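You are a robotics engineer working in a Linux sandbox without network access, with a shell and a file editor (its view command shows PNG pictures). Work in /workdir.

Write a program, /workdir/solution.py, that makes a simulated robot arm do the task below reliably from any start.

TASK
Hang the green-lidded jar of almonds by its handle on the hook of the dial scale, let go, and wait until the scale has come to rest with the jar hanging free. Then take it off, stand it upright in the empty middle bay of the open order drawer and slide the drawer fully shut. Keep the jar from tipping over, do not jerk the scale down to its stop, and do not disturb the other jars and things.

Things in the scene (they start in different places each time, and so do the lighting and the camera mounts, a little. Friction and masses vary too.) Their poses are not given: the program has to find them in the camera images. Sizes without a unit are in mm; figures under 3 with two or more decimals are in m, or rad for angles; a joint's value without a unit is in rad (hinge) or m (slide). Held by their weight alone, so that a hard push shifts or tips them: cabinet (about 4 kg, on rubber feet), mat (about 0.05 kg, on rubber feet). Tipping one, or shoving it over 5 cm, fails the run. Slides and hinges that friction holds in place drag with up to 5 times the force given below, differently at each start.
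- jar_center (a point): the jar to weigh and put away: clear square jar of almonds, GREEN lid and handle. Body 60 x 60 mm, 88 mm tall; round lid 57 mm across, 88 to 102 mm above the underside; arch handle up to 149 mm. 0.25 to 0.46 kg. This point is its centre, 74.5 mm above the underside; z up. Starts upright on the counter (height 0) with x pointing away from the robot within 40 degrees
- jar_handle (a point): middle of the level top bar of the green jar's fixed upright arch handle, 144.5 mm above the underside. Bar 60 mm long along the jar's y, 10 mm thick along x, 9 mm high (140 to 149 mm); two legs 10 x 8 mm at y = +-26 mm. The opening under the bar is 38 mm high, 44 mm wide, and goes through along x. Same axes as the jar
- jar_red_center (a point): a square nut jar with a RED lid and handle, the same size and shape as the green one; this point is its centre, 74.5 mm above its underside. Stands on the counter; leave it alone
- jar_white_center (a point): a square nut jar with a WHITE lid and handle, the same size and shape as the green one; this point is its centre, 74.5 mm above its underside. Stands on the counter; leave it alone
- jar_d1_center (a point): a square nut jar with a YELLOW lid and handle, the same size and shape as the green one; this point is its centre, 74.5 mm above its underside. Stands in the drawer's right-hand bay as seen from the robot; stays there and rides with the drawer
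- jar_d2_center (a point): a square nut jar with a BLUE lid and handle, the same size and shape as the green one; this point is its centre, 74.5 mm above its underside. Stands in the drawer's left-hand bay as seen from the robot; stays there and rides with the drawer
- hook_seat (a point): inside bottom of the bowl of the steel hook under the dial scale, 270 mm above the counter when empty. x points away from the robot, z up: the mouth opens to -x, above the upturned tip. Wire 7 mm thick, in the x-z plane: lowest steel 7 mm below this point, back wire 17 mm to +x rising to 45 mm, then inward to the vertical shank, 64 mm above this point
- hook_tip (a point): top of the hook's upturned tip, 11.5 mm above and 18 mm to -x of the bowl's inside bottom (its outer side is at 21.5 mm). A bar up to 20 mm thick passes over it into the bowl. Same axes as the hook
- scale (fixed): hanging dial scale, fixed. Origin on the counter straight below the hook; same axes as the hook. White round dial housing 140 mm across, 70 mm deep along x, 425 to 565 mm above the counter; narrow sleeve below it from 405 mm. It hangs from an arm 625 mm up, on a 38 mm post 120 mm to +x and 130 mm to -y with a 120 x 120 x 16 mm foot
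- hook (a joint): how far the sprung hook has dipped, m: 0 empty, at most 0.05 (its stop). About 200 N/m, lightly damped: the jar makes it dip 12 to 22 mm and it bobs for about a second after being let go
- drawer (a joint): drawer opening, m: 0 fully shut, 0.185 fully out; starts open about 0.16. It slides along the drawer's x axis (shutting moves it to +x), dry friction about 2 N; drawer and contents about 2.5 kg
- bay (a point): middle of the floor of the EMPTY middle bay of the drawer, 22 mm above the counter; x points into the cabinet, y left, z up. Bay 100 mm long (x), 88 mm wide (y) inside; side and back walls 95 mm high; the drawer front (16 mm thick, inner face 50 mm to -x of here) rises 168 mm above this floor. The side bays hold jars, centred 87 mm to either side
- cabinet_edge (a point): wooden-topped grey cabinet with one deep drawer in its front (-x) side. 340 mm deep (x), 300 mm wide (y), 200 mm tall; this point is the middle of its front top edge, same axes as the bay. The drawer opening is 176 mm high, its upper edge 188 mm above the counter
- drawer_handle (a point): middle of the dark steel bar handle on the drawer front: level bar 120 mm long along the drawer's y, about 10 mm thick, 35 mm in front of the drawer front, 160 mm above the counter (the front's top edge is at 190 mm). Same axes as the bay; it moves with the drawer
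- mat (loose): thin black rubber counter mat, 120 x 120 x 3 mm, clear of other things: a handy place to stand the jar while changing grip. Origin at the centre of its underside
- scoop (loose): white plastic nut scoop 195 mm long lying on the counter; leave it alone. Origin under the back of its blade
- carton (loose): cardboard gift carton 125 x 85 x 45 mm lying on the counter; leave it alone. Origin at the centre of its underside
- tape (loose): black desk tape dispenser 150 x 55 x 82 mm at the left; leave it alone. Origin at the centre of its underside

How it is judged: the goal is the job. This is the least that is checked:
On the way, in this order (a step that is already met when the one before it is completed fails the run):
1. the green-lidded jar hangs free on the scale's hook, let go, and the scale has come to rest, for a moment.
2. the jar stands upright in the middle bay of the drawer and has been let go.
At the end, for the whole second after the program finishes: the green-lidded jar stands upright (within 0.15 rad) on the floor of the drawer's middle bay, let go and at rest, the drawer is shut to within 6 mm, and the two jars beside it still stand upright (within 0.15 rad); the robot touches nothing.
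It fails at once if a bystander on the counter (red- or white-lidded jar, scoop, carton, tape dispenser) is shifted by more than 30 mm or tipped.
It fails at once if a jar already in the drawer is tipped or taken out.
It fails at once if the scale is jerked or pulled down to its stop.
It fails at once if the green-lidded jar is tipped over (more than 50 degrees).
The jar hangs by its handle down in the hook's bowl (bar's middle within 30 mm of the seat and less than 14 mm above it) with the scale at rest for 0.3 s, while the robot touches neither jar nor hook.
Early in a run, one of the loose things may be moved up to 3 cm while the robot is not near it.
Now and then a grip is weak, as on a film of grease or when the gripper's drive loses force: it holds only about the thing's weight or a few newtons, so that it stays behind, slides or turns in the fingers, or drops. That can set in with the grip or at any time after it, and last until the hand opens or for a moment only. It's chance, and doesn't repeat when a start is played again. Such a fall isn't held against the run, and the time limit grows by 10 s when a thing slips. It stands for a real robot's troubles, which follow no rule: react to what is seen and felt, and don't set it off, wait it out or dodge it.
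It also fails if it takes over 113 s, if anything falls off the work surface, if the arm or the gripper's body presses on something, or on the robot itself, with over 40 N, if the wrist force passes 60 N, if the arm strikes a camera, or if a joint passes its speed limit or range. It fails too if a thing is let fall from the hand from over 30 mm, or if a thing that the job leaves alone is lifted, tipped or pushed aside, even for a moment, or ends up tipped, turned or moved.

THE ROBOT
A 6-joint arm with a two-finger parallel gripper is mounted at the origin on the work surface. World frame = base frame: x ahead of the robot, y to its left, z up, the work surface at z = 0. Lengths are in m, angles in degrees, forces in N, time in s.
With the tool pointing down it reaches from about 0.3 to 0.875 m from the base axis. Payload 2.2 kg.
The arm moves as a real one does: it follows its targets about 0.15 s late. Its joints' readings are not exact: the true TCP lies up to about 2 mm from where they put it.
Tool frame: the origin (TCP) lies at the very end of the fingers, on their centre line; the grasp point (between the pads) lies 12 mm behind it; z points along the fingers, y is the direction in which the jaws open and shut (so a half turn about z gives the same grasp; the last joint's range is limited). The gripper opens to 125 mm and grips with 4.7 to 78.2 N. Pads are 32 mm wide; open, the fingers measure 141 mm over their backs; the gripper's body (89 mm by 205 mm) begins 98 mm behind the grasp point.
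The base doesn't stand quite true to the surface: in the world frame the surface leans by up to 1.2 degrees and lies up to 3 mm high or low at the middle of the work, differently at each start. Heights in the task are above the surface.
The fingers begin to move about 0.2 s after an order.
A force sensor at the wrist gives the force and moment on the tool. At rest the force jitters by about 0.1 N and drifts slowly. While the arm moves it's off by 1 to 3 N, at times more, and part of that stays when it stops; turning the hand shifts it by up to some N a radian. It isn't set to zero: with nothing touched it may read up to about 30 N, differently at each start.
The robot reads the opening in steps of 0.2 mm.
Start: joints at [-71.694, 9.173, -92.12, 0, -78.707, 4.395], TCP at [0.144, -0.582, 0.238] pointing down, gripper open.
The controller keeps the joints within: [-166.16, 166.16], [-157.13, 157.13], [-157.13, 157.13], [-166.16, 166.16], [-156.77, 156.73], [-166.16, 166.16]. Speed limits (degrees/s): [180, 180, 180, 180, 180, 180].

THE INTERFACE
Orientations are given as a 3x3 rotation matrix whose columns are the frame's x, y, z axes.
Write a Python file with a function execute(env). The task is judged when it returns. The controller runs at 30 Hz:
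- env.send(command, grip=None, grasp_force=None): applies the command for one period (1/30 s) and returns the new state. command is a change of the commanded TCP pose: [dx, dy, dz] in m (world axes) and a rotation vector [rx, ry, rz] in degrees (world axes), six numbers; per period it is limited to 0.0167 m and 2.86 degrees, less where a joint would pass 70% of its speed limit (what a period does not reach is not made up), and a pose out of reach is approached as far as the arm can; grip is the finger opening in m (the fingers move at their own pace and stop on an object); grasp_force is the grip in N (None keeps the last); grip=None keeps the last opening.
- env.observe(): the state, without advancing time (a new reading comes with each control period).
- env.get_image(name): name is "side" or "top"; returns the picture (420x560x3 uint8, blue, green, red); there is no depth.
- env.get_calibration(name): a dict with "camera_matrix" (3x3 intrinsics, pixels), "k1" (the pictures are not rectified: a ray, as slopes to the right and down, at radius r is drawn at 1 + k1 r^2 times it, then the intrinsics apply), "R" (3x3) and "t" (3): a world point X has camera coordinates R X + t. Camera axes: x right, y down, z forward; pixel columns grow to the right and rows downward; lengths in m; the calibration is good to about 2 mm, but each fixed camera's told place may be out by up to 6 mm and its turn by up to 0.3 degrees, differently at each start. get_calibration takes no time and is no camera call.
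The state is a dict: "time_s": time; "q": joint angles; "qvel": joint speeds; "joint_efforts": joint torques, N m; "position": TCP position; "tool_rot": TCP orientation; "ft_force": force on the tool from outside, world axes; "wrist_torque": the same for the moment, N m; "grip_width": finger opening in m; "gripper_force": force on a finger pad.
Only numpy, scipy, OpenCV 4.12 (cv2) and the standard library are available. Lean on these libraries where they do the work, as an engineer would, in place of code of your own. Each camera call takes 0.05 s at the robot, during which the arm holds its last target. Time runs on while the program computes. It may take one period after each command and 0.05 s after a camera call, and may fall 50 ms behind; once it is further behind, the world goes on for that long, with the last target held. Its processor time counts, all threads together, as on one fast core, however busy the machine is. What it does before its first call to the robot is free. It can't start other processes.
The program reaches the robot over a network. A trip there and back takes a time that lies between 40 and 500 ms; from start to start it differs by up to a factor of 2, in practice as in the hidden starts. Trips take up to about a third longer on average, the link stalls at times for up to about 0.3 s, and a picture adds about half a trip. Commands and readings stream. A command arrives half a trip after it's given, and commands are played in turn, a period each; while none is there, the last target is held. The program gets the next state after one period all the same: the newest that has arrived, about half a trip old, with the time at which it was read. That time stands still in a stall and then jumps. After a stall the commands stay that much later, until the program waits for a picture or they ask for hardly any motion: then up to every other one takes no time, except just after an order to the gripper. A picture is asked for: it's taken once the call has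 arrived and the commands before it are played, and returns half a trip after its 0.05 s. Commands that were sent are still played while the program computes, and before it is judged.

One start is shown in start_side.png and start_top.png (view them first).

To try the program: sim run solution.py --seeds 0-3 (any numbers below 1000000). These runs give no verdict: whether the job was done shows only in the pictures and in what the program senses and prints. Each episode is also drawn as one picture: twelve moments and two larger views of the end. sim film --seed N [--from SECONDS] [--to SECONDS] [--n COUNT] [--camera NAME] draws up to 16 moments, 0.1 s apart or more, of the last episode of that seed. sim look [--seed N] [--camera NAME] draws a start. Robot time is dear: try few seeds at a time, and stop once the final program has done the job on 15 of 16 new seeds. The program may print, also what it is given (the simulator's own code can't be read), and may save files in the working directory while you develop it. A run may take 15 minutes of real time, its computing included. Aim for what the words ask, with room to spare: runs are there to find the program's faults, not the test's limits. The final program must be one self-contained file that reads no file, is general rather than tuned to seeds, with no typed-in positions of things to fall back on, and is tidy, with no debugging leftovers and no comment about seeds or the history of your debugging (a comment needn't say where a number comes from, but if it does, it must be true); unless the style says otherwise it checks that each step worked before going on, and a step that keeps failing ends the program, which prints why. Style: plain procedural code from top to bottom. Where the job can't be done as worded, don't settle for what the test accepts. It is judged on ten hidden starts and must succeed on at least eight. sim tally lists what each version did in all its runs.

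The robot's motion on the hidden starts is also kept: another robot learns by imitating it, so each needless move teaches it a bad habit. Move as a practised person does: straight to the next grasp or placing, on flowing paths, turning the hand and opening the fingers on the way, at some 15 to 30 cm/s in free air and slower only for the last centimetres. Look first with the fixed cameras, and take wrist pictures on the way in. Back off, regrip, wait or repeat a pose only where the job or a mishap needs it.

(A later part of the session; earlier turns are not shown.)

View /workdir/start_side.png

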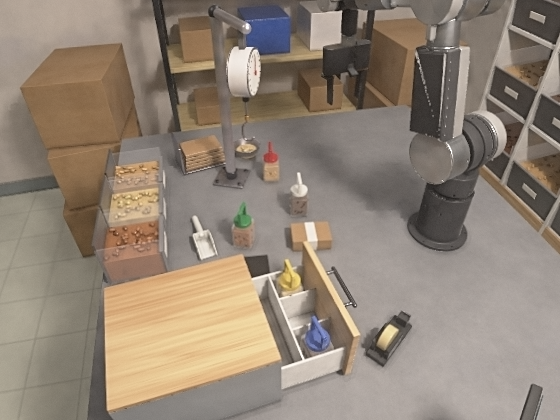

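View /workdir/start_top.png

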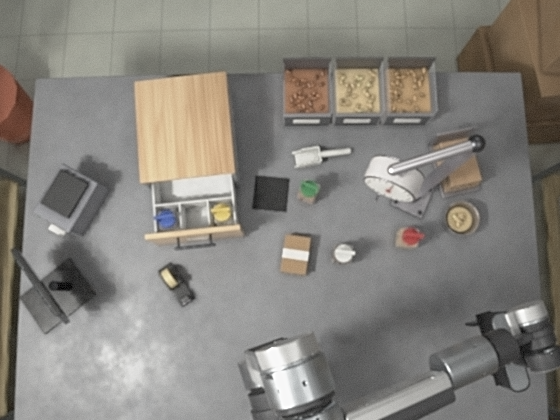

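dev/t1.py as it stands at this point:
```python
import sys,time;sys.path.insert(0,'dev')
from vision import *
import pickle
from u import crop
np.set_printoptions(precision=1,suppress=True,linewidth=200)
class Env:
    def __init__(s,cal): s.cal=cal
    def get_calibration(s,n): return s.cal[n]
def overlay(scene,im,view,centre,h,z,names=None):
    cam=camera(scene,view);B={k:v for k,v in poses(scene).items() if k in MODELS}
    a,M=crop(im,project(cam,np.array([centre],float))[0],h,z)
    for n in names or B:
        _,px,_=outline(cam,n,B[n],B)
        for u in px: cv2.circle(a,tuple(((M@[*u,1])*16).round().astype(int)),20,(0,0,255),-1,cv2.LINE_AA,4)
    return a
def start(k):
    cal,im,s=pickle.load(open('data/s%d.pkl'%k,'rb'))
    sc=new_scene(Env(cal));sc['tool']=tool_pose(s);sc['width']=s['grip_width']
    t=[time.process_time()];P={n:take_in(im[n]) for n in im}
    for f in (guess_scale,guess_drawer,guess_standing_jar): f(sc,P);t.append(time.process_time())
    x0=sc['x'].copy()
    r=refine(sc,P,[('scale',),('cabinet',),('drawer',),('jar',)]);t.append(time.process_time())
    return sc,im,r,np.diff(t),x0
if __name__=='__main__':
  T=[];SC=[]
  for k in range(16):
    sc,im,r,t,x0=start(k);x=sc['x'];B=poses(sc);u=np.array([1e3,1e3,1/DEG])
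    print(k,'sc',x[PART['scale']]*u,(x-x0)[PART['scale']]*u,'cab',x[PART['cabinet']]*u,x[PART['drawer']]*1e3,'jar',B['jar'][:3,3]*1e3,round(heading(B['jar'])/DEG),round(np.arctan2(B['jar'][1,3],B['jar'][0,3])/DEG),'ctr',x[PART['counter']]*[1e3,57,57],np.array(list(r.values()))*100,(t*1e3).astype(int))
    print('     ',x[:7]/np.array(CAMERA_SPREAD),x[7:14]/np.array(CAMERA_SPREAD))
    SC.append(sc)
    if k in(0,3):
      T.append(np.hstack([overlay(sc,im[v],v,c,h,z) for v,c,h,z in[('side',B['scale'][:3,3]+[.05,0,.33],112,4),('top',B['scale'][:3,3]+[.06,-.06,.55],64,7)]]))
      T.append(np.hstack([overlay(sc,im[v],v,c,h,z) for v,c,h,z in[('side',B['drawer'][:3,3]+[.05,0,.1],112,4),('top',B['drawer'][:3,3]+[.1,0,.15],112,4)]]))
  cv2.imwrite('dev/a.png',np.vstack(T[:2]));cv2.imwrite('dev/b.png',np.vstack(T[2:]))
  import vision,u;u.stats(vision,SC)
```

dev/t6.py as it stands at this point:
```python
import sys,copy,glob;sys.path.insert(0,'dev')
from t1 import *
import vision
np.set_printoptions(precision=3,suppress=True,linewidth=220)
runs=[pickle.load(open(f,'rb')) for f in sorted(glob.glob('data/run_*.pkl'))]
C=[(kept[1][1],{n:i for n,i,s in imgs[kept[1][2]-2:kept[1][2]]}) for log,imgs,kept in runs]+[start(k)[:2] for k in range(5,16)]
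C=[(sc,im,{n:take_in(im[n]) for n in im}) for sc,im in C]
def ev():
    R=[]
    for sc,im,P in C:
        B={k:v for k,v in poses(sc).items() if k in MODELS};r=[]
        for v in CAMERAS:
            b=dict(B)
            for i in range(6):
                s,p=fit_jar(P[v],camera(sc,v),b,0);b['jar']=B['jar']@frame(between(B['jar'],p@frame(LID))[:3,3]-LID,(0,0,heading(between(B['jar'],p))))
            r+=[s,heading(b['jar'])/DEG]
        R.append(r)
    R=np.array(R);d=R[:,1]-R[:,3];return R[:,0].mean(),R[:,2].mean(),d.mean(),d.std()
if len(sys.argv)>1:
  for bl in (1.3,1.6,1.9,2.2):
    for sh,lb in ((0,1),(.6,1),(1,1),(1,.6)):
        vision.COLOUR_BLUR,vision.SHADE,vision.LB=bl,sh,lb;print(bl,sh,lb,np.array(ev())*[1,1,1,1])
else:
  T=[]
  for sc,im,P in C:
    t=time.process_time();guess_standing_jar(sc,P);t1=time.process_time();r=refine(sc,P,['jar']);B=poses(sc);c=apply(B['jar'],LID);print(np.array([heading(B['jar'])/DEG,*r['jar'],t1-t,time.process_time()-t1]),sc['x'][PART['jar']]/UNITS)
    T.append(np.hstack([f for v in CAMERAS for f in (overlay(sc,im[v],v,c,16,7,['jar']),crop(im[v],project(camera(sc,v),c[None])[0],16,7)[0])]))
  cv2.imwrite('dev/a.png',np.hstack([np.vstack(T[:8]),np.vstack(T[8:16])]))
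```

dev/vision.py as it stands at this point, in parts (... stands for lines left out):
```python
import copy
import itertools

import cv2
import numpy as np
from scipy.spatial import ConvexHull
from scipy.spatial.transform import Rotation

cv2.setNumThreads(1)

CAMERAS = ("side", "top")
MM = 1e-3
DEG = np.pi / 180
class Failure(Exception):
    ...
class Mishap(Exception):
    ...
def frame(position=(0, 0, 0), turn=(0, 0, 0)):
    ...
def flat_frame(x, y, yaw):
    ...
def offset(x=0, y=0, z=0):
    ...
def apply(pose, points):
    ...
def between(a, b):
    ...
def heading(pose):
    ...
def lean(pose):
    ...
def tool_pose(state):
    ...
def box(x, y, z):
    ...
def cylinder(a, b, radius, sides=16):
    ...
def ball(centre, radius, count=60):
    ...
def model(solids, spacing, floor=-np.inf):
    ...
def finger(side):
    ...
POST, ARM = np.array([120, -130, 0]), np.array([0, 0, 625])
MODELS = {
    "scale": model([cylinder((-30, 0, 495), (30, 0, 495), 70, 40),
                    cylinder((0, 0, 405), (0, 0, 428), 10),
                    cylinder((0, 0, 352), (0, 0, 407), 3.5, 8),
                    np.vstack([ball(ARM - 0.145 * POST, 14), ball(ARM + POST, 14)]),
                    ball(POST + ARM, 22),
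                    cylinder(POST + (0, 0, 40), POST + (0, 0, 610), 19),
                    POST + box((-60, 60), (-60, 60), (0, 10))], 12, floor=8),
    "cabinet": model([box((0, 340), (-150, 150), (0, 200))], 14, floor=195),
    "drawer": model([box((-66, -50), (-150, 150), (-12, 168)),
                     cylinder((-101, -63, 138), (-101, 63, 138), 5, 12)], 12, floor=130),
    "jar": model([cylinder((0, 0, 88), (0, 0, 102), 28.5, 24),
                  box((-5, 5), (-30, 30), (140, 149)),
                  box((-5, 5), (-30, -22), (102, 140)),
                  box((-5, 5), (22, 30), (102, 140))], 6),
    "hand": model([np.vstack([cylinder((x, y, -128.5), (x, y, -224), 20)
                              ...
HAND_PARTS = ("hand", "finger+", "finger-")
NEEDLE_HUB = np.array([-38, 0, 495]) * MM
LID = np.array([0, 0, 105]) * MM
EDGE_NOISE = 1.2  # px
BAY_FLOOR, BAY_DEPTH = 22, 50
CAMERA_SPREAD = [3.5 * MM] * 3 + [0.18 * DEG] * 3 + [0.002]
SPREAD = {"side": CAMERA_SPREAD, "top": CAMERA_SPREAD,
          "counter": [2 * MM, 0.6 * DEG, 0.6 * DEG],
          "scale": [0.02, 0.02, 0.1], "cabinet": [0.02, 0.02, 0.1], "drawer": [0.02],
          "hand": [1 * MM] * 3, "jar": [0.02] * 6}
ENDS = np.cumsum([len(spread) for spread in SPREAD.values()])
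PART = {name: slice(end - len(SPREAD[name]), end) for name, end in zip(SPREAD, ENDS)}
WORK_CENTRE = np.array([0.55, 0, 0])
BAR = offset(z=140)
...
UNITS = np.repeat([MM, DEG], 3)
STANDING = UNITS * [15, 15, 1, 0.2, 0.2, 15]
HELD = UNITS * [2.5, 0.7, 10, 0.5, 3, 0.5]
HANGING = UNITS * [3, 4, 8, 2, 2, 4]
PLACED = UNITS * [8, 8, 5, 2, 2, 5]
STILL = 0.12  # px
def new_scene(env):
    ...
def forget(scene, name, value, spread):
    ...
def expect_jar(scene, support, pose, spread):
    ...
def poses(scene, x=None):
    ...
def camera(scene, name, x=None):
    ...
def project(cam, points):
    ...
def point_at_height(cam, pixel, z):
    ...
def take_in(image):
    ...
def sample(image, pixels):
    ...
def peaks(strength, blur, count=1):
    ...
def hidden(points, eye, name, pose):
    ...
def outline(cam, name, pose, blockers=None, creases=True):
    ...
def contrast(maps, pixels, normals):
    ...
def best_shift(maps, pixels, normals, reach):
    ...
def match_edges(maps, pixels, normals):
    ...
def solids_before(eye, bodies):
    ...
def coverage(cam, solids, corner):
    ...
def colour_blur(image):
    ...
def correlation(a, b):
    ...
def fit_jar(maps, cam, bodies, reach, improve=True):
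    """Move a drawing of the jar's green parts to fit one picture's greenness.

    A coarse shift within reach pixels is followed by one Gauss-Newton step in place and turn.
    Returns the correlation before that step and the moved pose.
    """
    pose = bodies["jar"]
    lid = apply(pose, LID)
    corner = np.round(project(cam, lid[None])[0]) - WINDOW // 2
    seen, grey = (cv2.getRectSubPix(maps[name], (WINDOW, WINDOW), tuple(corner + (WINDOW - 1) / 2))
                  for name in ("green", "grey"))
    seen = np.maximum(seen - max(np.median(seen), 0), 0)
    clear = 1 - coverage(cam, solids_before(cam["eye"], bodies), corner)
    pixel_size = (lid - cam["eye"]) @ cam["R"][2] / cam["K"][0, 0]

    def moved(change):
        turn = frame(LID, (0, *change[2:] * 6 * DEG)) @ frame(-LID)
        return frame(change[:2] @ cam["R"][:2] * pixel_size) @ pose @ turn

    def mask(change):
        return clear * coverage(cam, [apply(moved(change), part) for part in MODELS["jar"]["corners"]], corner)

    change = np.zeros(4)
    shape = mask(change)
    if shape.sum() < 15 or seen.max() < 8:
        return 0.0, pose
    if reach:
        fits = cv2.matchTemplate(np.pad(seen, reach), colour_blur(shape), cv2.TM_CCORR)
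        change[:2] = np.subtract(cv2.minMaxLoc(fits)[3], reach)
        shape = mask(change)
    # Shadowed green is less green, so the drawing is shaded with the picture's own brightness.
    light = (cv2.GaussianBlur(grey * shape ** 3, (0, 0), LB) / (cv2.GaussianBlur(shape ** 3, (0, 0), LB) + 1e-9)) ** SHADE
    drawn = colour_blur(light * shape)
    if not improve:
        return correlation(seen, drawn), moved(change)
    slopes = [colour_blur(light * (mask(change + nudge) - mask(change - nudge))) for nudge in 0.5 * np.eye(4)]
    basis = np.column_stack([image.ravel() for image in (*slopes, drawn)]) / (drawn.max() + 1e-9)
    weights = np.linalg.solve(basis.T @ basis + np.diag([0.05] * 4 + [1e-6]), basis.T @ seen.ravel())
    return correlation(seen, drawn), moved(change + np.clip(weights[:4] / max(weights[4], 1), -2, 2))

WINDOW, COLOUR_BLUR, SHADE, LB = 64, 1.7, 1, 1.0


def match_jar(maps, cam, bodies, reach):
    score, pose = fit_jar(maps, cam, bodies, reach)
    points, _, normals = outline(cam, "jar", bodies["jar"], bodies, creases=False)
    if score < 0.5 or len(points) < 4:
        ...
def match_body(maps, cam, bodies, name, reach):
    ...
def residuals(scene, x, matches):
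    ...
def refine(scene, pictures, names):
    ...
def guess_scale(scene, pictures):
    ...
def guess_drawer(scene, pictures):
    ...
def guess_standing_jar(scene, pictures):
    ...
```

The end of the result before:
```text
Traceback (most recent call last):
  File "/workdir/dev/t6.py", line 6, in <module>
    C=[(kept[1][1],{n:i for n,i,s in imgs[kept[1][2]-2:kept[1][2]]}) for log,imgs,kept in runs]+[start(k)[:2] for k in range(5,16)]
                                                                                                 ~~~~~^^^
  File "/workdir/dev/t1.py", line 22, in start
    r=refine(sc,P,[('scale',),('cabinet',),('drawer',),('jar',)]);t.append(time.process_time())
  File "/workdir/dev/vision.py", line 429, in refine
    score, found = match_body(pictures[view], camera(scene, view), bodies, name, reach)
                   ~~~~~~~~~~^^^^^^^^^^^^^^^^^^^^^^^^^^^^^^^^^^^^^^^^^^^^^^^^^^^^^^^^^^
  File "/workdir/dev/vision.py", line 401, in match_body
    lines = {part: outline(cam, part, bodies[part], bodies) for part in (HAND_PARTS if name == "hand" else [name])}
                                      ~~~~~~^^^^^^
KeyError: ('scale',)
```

```bash
cd /workdir; sed -i "s/\[('scale',),('cabinet',),('drawer',),('jar',)\]/['scale','cabinet','drawer','jar']/" dev/t1.py; export OMP_NUM_THREADS=1 OPENBLAS_NUM_THREADS=1; python3 dev/t6.py s
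```

```text
1.3 0 1 [ 0.985  0.98  -2.163 26.348]
1.3 0.6 1 [ 0.986  0.977 -6.625 27.809]
1.3 1 1 [  0.984   0.973 -10.042  29.038]
1.3 1 0.6 [  0.983   0.973 -10.022  26.487]
1.6 0 1 [ 0.987  0.981 -5.247 31.655]
1.6 0.6 1 [ 0.988  0.977 -7.555 32.417]
1.6 1 1 [ 0.987  0.974 -8.166 31.922]
1.6 1 0.6 [ 0.987  0.972 -9.569 31.852]
1.9 0 1 [ 0.987  0.981 -6.371 32.999]
1.9 0.6 1 [ 0.988  0.977 -7.127 35.432]
1.9 1 1 [ 0.988  0.975 -6.16  30.243]
1.9 1 0.6 [ 0.987  0.974 -6.947 33.736]
2.2 0 1 [ 0.984  0.98  -3.371 33.814]
2.2 0.6 1 [ 0.986  0.977 -3.244 36.568]
2.2 1 1 [ 0.985  0.975 -5.136 32.812]
2.2 1 0.6 [ 0.985  0.975 -7.401 33.568]
```

```bash
cd /workdir; export OMP_NUM_THREADS=1 OPENBLAS_NUM_THREADS=1; sed -i 's/    R=np.array(R);d=/    R=np.array(R)\n    if len(sys.argv)<2: print(R)\n    d=/; s/^  T=\[\]/  T=[];ev()/' dev/t6.py;  python3 dev/t6.py
```

View /workdir/dev/a.png

```text
[[  0.975  -7.841   0.97   28.385]
 [  0.985 -15.787   0.926  38.706]
 [  0.985 -19.85    0.969  18.234]
 [  0.99   -9.353   0.964 -47.859]
 [  0.986 -23.663   0.991 -36.308]
 [  0.994  -7.068   0.993 -11.311]
 [  0.987 -21.284   0.967  27.08 ]
 [  0.996 -15.005   0.987 -42.697]
 [  0.992 -13.675   0.994 -17.869]
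 [  0.993  -9.061   0.993  -9.897]
 [  0.985 -11.477   0.958  12.337]
 [  0.989 -10.635   0.986  -8.615]
 [  0.983 -14.783   0.973  16.208]
 [  0.988  -9.618   0.978  26.471]
 [  0.986 -21.57    0.963  12.934]
 [  0.989 -20.161   0.968 -77.979]]
[-18.86    0.981   0.989   0.072   0.15 ] [ 0.42  -1.903  0.106  0.016 -0.053  6.939]
[-14.885   0.984   0.974   0.069   0.14 ] [ 3.495  0.076  0.33   0.011 -0.054 -2.996]
[-21.383   0.985   0.989   0.073   0.143] [ 3.551 -1.34   0.147  0.016 -0.051  4.867]
[-10.018   0.988   0.982   0.074   0.147] [ 5.629 -2.855  0.76  -0.011 -0.059  3.927]
[-24.722   0.985   0.99    0.07    0.145] [ 0.104 -1.595  0.418  0.002 -0.073 -1.933]
[-7.982  0.992  0.993  0.07   0.138] [ 1.567 -1.093  0.68  -0.004 -0.059  4.337]
[-20.047   0.987   0.977   0.066   0.148] [ 0.397 -1.384 -0.051  0.013 -0.061  7.577]
[-16.087   0.996   0.993   0.068   0.146] [-0.58  -0.16   0.265 -0.009 -0.028 -3.425]
[-14.533   0.991   0.994   0.072   0.147] [ 1.388  1.086  0.21  -0.003 -0.043 -3.779]
[-9.322  0.992  0.994  0.067  0.14 ] [ 4.972  1.897  0.656 -0.006 -0.029  3.464]
[-16.886   0.987   0.982   0.065   0.14 ] [-1.552 -1.778  0.093  0.013 -0.044 10.495]
[-10.173   0.988   0.985   0.069   0.13 ] [ 1.445  2.02   0.282 -0.    -0.034  0.008]
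[-13.698   0.982   0.985   0.042   0.092] [-2.978  0.458  0.061  0.007 -0.032 -2.878]
[-8.034  0.987  0.989  0.044  0.092] [ 2.417 -2.587 -0.096  0.004 -0.014  3.844]
[-21.181   0.986   0.987   0.044   0.098] [-1.519  0.758 -0.205  0.012 -0.041  7.15 ]
[-23.69    0.988   0.981   0.043   0.099] [-2.069 -0.078  0.635 -0.003 -0.053  3.769]
```

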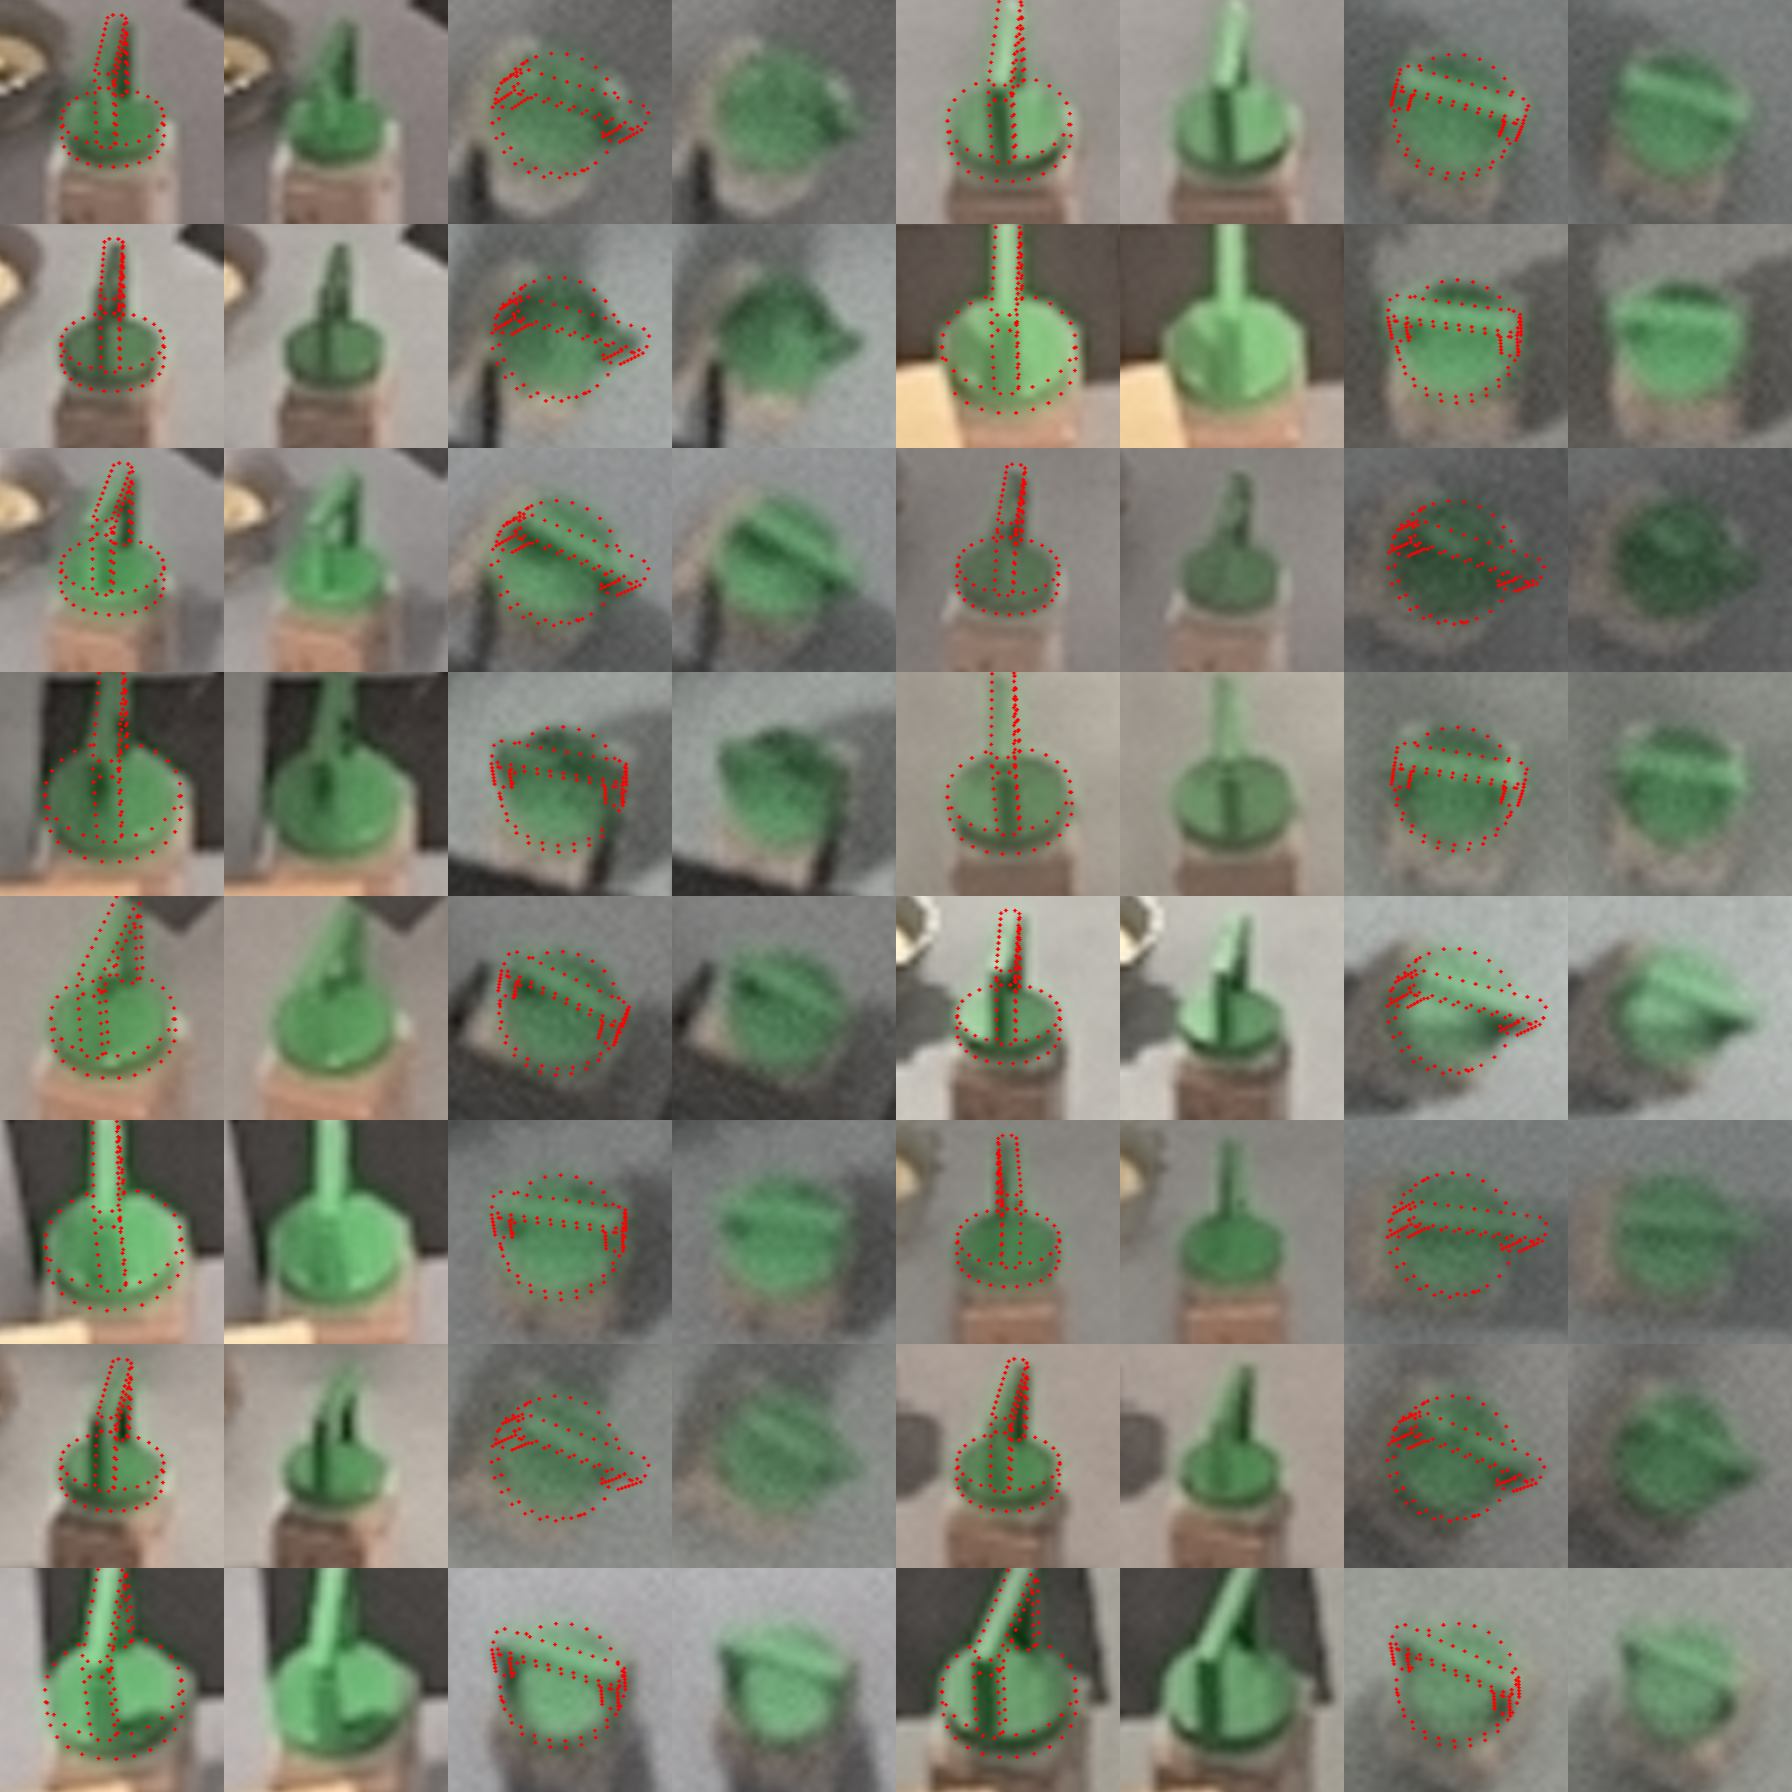

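```bash
cd /workdir; export OMP_NUM_THREADS=1 OPENBLAS_NUM_THREADS=1; python3 - <<'E'
s=open('dev/vision.py').read()
s=s.replace('''        turn = frame(LID, (0, *change[2:] * 6 * DEG)) @ frame(-LID)
        return frame(change[:2] @ cam["R"][:2] * pixel_size) @ pose @ turn''','''        return frame(change[:2] @ cam["R"][:2] * pixel_size) @ pose @ flat_frame(0, 0, change[2] * 8 * DEG)''')
s=s.replace('np.zeros(4)','np.zeros(3)').replace('np.eye(4)]\n    basis','np.eye(3)]\n    basis').replace('[0.05] * 4','[0.02] * 3').replace('weights[:4] / max(weights[4], 1)','weights[:3] / max(weights[3], 1)')
open('dev/vision.py','w').write(s)
s=open('dev/t6.py').read()
s=s.replace("    T.append(np.hstack([f for","""    A=np.arange(-20,21,2.);S=[]
    for a in A:
        q=[]
        for v in CAMERAS:
            b={k:p for k,p in B.items() if k in MODELS};b['jar']=B['jar']@flat_frame(0,0,a*DEG);pt,px,nr=outline(camera(sc,v),'jar',b['jar'],b);m=pt[:,2]>.104
            st=contrast(P[v],px[m][:,None],nr[m]);q.append(np.mean(st/(st+15)))
        S.append(q)
    print('      edge yaw offset',A[np.argmax(S,0)])
    T.append(np.hstack([f for""")
open('dev/t6.py','w').write(s)
E
python3 dev/t6.py s; python3 dev/t6.py
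```

View /workdir/dev/a.png

```text
1.3 0 1 [0.985 0.986 3.787 5.406]
1.3 0.6 1 [0.986 0.987 3.036 5.02 ]
1.3 1 1 [0.984 0.987 2.177 3.807]
1.3 1 0.6 [0.984 0.986 2.103 3.669]
1.6 0 1 [0.987 0.988 5.378 5.747]
1.6 0.6 1 [0.989 0.989 3.866 4.056]
1.6 1 1 [0.988 0.989 3.696 4.026]
1.6 1 0.6 [0.987 0.989 3.232 3.994]
1.9 0 1 [0.987 0.989 5.289 4.837]
1.9 0.6 1 [0.988 0.99  4.473 4.513]
1.9 1 1 [0.988 0.99  4.588 4.418]
1.9 1 0.6 [0.988 0.99  4.109 4.211]
2.2 0 1 [0.984 0.987 6.357 6.346]
2.2 0.6 1 [0.986 0.988 5.07  4.869]
2.2 1 1 [0.986 0.989 5.414 4.606]
2.2 1 0.6 [0.986 0.988 5.385 4.712]
[[  0.981 -18.411   0.992 -28.555]
 [  0.985 -15.677   0.981 -25.762]
 [  0.986 -21.748   0.992 -32.391]
 [  0.99  -10.573   0.983 -12.643]
 [  0.987 -24.933   0.992 -27.56 ]
 [  0.994  -8.412   0.994  -5.753]
 [  0.987 -21.684   0.989 -29.876]
 [  0.996 -14.971   0.993 -17.368]
 [  0.992 -13.991   0.994 -18.58 ]
 [  0.994  -8.884   0.994  -7.271]
 [  0.987 -17.898   0.987 -24.557]
 [  0.989 -10.375   0.987 -10.899]
 [  0.983 -14.672   0.99  -21.738]
 [  0.988  -7.879   0.99   -5.621]
 [  0.986 -21.902   0.99  -28.26 ]
 [  0.989 -22.523   0.986 -23.966]]
[-23.154   0.98    0.992   0.071   0.121] [ 0.989 -0.909  0.376 -0.001 -0.002  2.645]
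      edge yaw offset [ -6. -20.]
[-19.476   0.983   0.98    0.073   0.13 ] [ 4.394  1.239  0.714  0.     0.    -7.587]
      edge yaw offset [ 2. -6.]
[-28.184   0.986   0.992   0.061   0.116] [ 4.169 -0.571  0.248 -0.     0.    -1.935]
      edge yaw offset [-6. -4.]
[-11.147   0.989   0.983   0.062   0.119] [ 6.232 -2.97   0.788 -0.003  0.002  2.797]
      edge yaw offset [-4. 20.]
[-25.784   0.987   0.992   0.072   0.121] [ 1.077 -1.703  0.406  0.001  0.003 -2.996]
      edge yaw offset [-2. -2.]
[-7.878  0.993  0.993  0.069  0.138] [ 2.317 -1.103  0.773 -0.006  0.001  4.437]
      edge yaw offset [-2.  0.]
[-25.629   0.986   0.989   0.061   0.119] [ 2.779  0.236  0.175 -0.002 -0.001  1.981]
      edge yaw offset [-4.  0.]
[-15.601   0.996   0.993   0.062   0.113] [-0.213 -0.335  0.33  -0.     0.001 -2.943]
      edge yaw offset [  2. -14.]
[-15.206   0.991   0.994   0.07    0.126] [ 1.957  1.063  0.28   0.001  0.001 -4.45 ]
      edge yaw offset [-2.  4.]
[-8.546  0.992  0.994  0.072  0.143] [ 5.36   1.856  0.811 -0.004 -0.     4.233]
      edge yaw offset [2. 0.]
[-21.121   0.986   0.987   0.062   0.121] [-0.282 -0.864  0.315 -0.001  0.001  6.291]
      edge yaw offset [-6. -6.]
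[-10.036   0.988   0.987   0.062   0.115] [ 2.196  2.092  0.519 -0.002  0.001  0.149]
      edge yaw offset [2. 0.]
[-18.472   0.982   0.989   0.06    0.12 ] [-2.179  0.982  0.343 -0.     0.001  7.357]
      edge yaw offset [-4. -8.]
[-8.282  0.988  0.99   0.065  0.121] [ 2.95  -2.075  0.059 -0.001  0.     3.611]
      edge yaw offset [-4.  0.]
[-24.084   0.985   0.99    0.063   0.119] [-0.504  1.648  0.02  -0.001 -0.     4.251]
      edge yaw offset [ -4. -10.]
[-22.261   0.988   0.985   0.064   0.12 ] [-0.843  0.028  0.773 -0.     0.004 -9.816]
      edge yaw offset [ 0. -6.]
```

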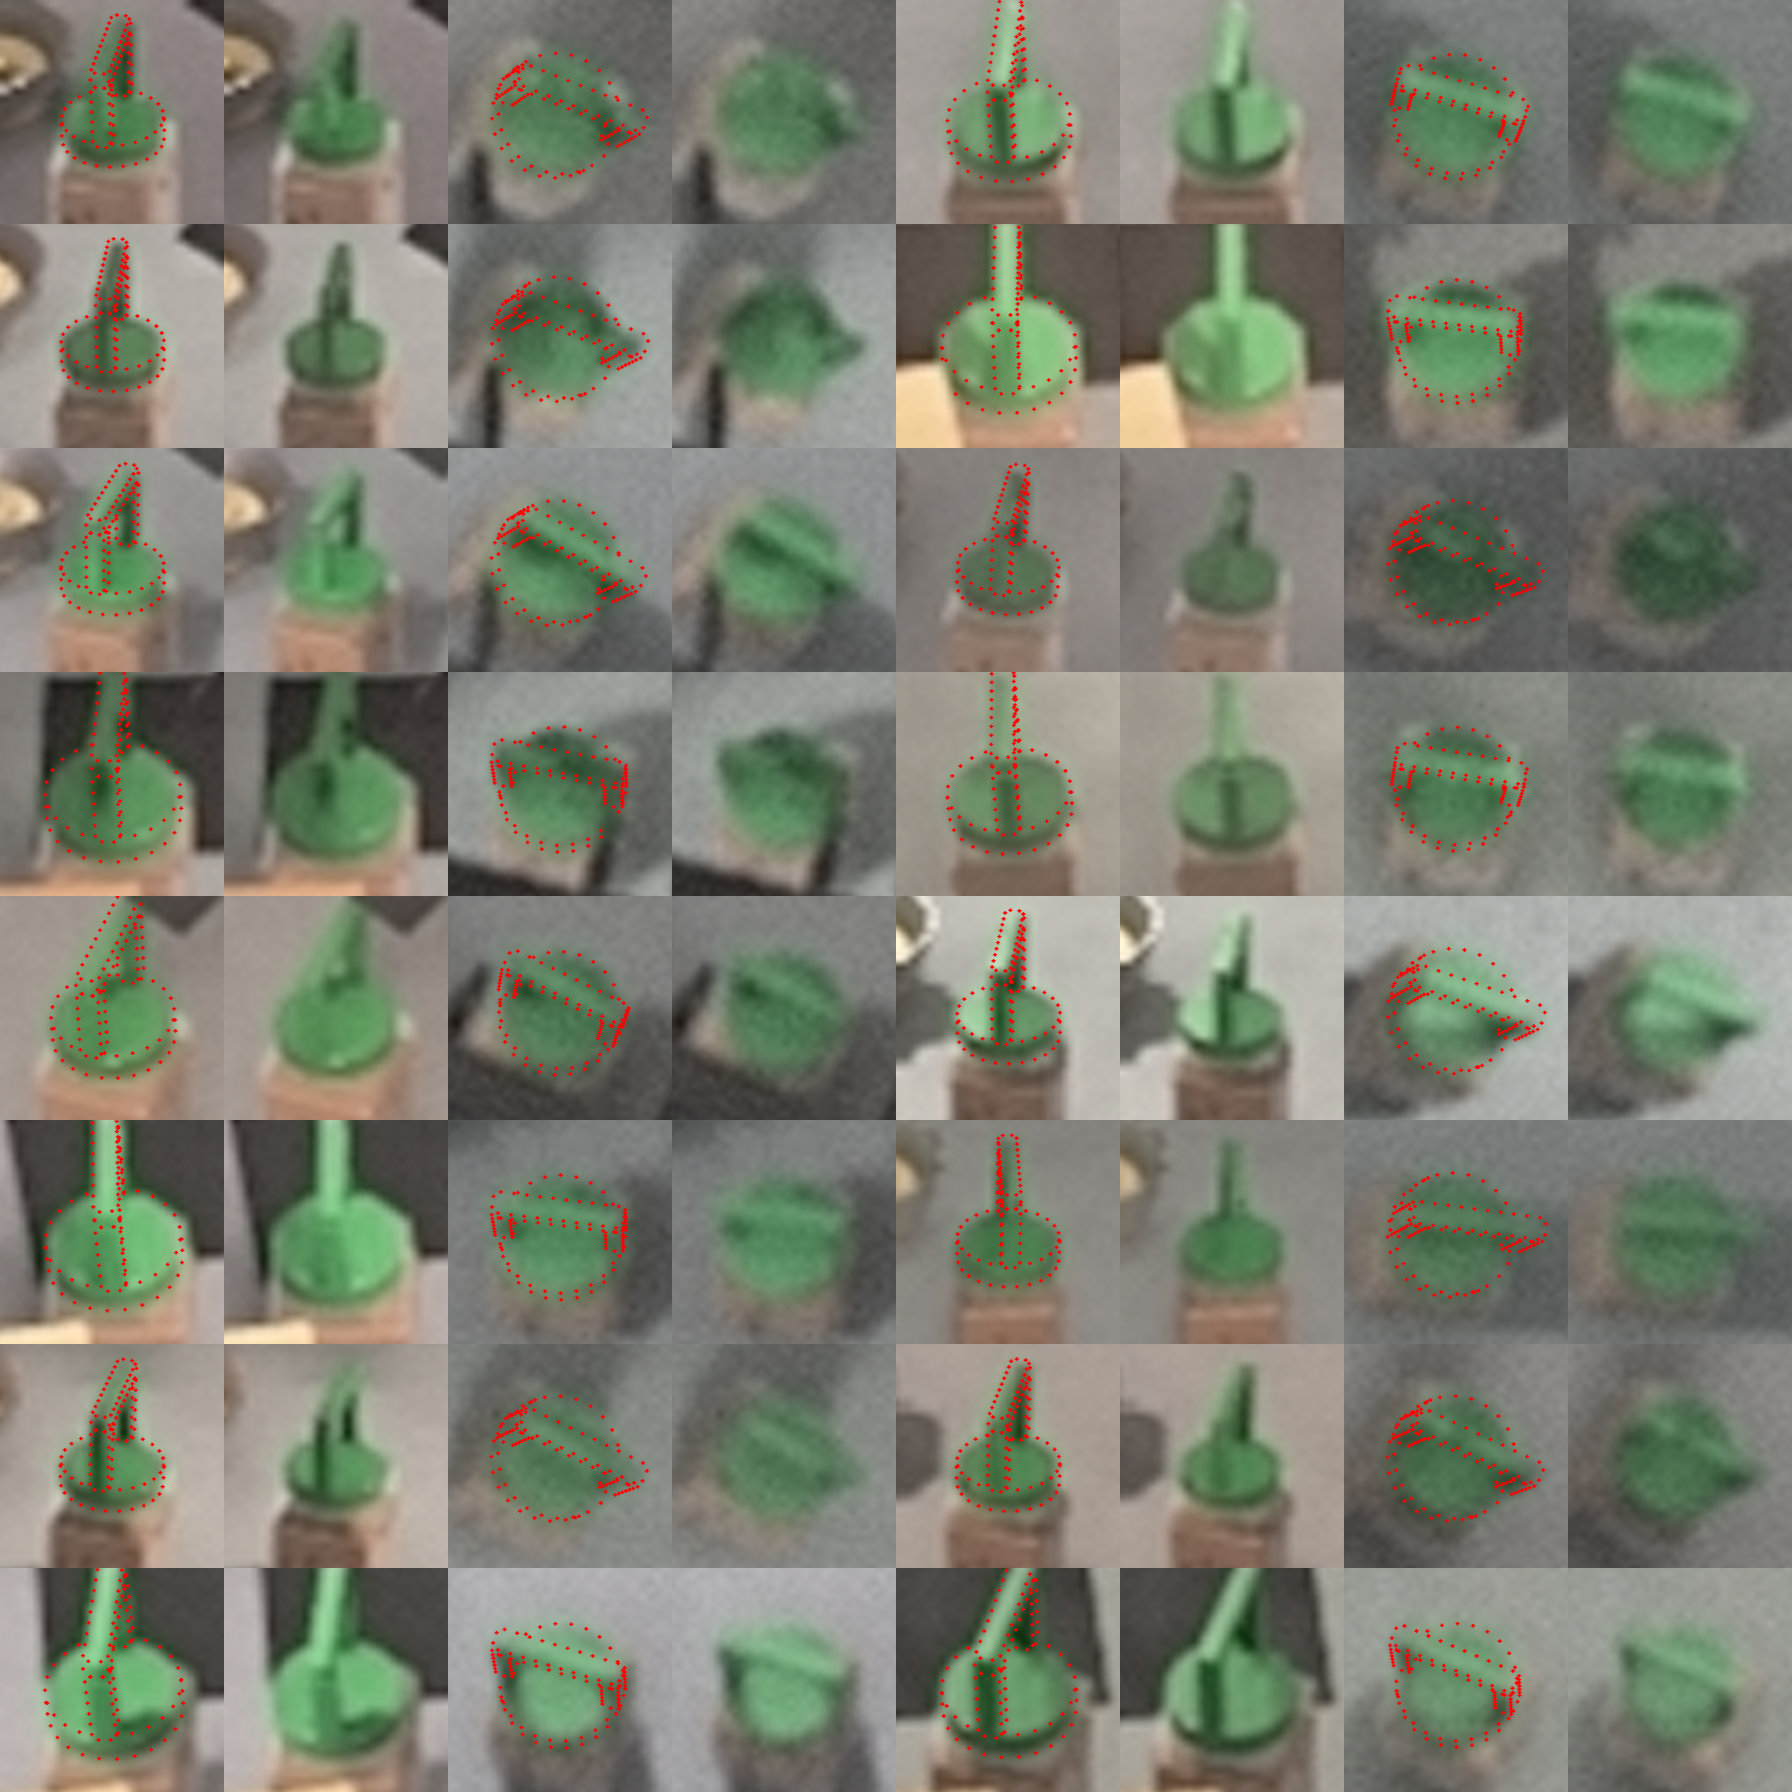

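```bash
cd /workdir; export OMP_NUM_THREADS=1 OPENBLAS_NUM_THREADS=1; python3 - <<'E'
s=open('dev/vision.py').read()
a=s.index('    seen = np.maximum(seen - max');b=s.index('WINDOW, COLOUR_BLUR, SHADE')
s=s[:a]+'''    seen = np.maximum(seen - np.median(seen), -3)
    clear = 1 - coverage(cam, solids_before(cam["eye"], bodies), corner)
    pixel_size = (lid - cam["eye"]) @ cam["R"][2] / cam["K"][0, 0]

    def moved(change):
        return frame(change[:2] @ cam["R"][:2] * pixel_size) @ pose @ flat_frame(0, 0, change[2] * 8 * DEG)

    def masks(change):
        """The lid, and what the handle adds to it."""
        parts = [apply(moved(change), part) for part in MODELS["jar"]["corners"]]
        disc = coverage(cam, parts[:1], corner)
        return clear[..., None] * np.dstack([disc, coverage(cam, parts, corner) - disc])

    change = np.zeros(3)
    parts = masks(change)
    if parts.sum() < 15 or seen.max() < 8:
        return 0.0, pose
    if reach:
        fits = cv2.matchTemplate(np.pad(seen, reach), colour_blur(parts.sum(axis=2)), cv2.TM_CCORR)
        change[:2] = np.subtract(cv2.minMaxLoc(fits)[3], reach)
        parts = masks(change)
    # Shadowed green is less green, so the drawing is shaded with the picture's own brightness.
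    # The thin handle comes out paler than the lid, so each has a gain of its own.
    core = parts.sum(axis=2) ** 3
    light = (cv2.GaussianBlur(grey * core, (0, 0), LB) / (cv2.GaussianBlur(core, (0, 0), LB) + 1e-9)) ** SHADE
    layers = colour_blur(light[..., None] * parts).reshape(-1, 2)
    gains = nnls(layers, seen.ravel())[0]
    gains[1] = np.clip(gains[1], 0.4 * gains[0], 1.2 * gains[0])
    drawn = layers @ gains
    score = correlation(seen.ravel(), drawn)
    if improve and score > 0.5:
        slopes = [colour_blur(light * ((masks(change + nudge) - masks(change - nudge)) @ gains)).ravel()
                  for nudge in 0.5 * np.eye(3)]
        basis = np.column_stack([*slopes, layers * gains]) / drawn.max()
        update = np.linalg.solve(basis.T @ basis + 0.02 * np.eye(5), basis.T @ (seen.ravel() - drawn) / drawn.max())
        change += np.clip(update[:3], -2, 2)
    return score, moved(change)

'''+s[b:]
s=s.replace('from scipy.spatial import','from scipy.optimize import nnls\nfrom scipy.spatial import')
open('dev/vision.py','w').write(s)
E
python3 dev/t6.py s; python3 dev/t6.py
```

```text
1.3 0 1 [0.976 0.984 3.321 7.994]
1.3 0.6 1 [0.977 0.985 1.864 8.034]
1.3 1 1 [0.976 0.985 1.615 7.871]
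1.3 1 0.6 [0.975 0.984 0.884 7.804]
1.6 0 1 [0.978 0.986 3.501 6.453]
1.6 0.6 1 [0.979 0.987 1.817 5.97 ]
1.6 1 1 [0.979 0.987 1.489 6.701]
1.6 1 0.6 [0.978 0.986 1.185 6.449]
1.9 0 1 [0.977 0.986 4.445 6.094]
1.9 0.6 1 [0.978 0.987 3.364 6.085]
1.9 1 1 [0.978 0.987 2.575 6.594]
1.9 1 0.6 [0.978 0.987 2.471 6.319]
2.2 0 1 [0.974 0.984 5.468 5.833]
2.2 0.6 1 [0.975 0.985 4.125 6.308]
2.2 1 1 [0.975 0.985 3.477 6.607]
2.2 1 0.6 [0.975 0.985 3.58  6.05 ]
[[  0.96   -2.504   0.993 -26.048]
 [  0.96  -21.228   0.976 -22.816]
 [  0.984 -29.747   0.993 -27.596]
 [  0.982 -14.595   0.969 -15.12 ]
 [  0.987 -27.875   0.992 -29.767]
 [  0.992 -12.807   0.994  -8.286]
 [  0.977 -27.504   0.988 -26.19 ]
 [  0.993 -16.51    0.994 -20.943]
 [  0.988 -16.752   0.992 -17.345]
 [  0.984  -9.646   0.992  -7.23 ]
 [  0.968 -21.503   0.984 -22.514]
 [  0.976 -10.719   0.978  -5.534]
 [  0.974 -19.82    0.986 -19.39 ]
 [  0.978  -6.632   0.99   -5.533]
 [  0.981 -25.727   0.991 -26.191]
 [  0.976 -23.928   0.978 -30.274]]
[-26.638   0.968   0.993   0.081   0.144] [ 1.426 -1.562  0.452  0.     0.002 -0.839]
      edge yaw offset [ -4. -20.]
[-22.679   0.96    0.976   0.08    0.14 ] [ 4.469  1.274  0.655 -0.     0.001  4.21 ]
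      edge yaw offset [ 6. -4.]
[-28.854   0.984   0.992   0.082   0.143] [ 4.609 -1.368  0.522  0.001  0.001 -2.604]
      edge yaw offset [-6. -4.]
[-15.009   0.98    0.969   0.077   0.13 ] [ 6.522 -2.571  1.114 -0.003  0.006 -1.065]
      edge yaw offset [ 0. -4.]
[-27.982   0.986   0.992   0.073   0.127] [ 1.294 -1.621  0.877 -0.     0.006 -5.194]
      edge yaw offset [0. 0.]
[-11.796   0.99    0.994   0.074   0.129] [ 2.666 -0.851  0.904 -0.006  0.005  0.528]
      edge yaw offset [2. 4.]
[-26.213   0.977   0.987   0.066   0.13 ] [ 3.112 -0.942  0.102 -0.     0.001  1.393]
      edge yaw offset [-2.  2.]
[-17.66    0.992   0.994   0.071   0.13 ] [-0.118  0.022  0.541 -0.     0.002 -4.991]
      edge yaw offset [4. 8.]
[-17.16    0.988   0.992   0.071   0.144] [ 1.806  1.489  0.37  -0.001  0.001  8.604]
      edge yaw offset [0. 6.]
[-8.881  0.982  0.992  0.082  0.147] [ 5.45   1.915  0.976 -0.005  0.     3.904]
      edge yaw offset [2. 0.]
[-23.155   0.968   0.984   0.073   0.129] [-0.114 -1.429  0.248 -0.     0.001  4.26 ]
      edge yaw offset [-4. -4.]
[-10.038   0.975   0.978   0.072   0.127] [ 2.424  1.953  0.559 -0.004  0.     0.149]
      edge yaw offset [ 2. -2.]
[-19.138   0.973   0.986   0.071   0.129] [-1.692 -0.03   0.262  0.001  0.     6.687]
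      edge yaw offset [-4. -8.]
[-6.048  0.978  0.99   0.07   0.132] [ 3.07  -2.74   0.062 -0.001 -0.001  5.844]
      edge yaw offset [-8. -2.]
[-25.5     0.981   0.991   0.072   0.132] [-0.141  0.603 -0.051  0.    -0.     2.834]
      edge yaw offset [-2. -8.]
[-25.949   0.975   0.977   0.07    0.128] [-0.851  0.238  1.089 -0.001 -0.001  1.513]
      edge yaw offset [ 4. -2.]
```

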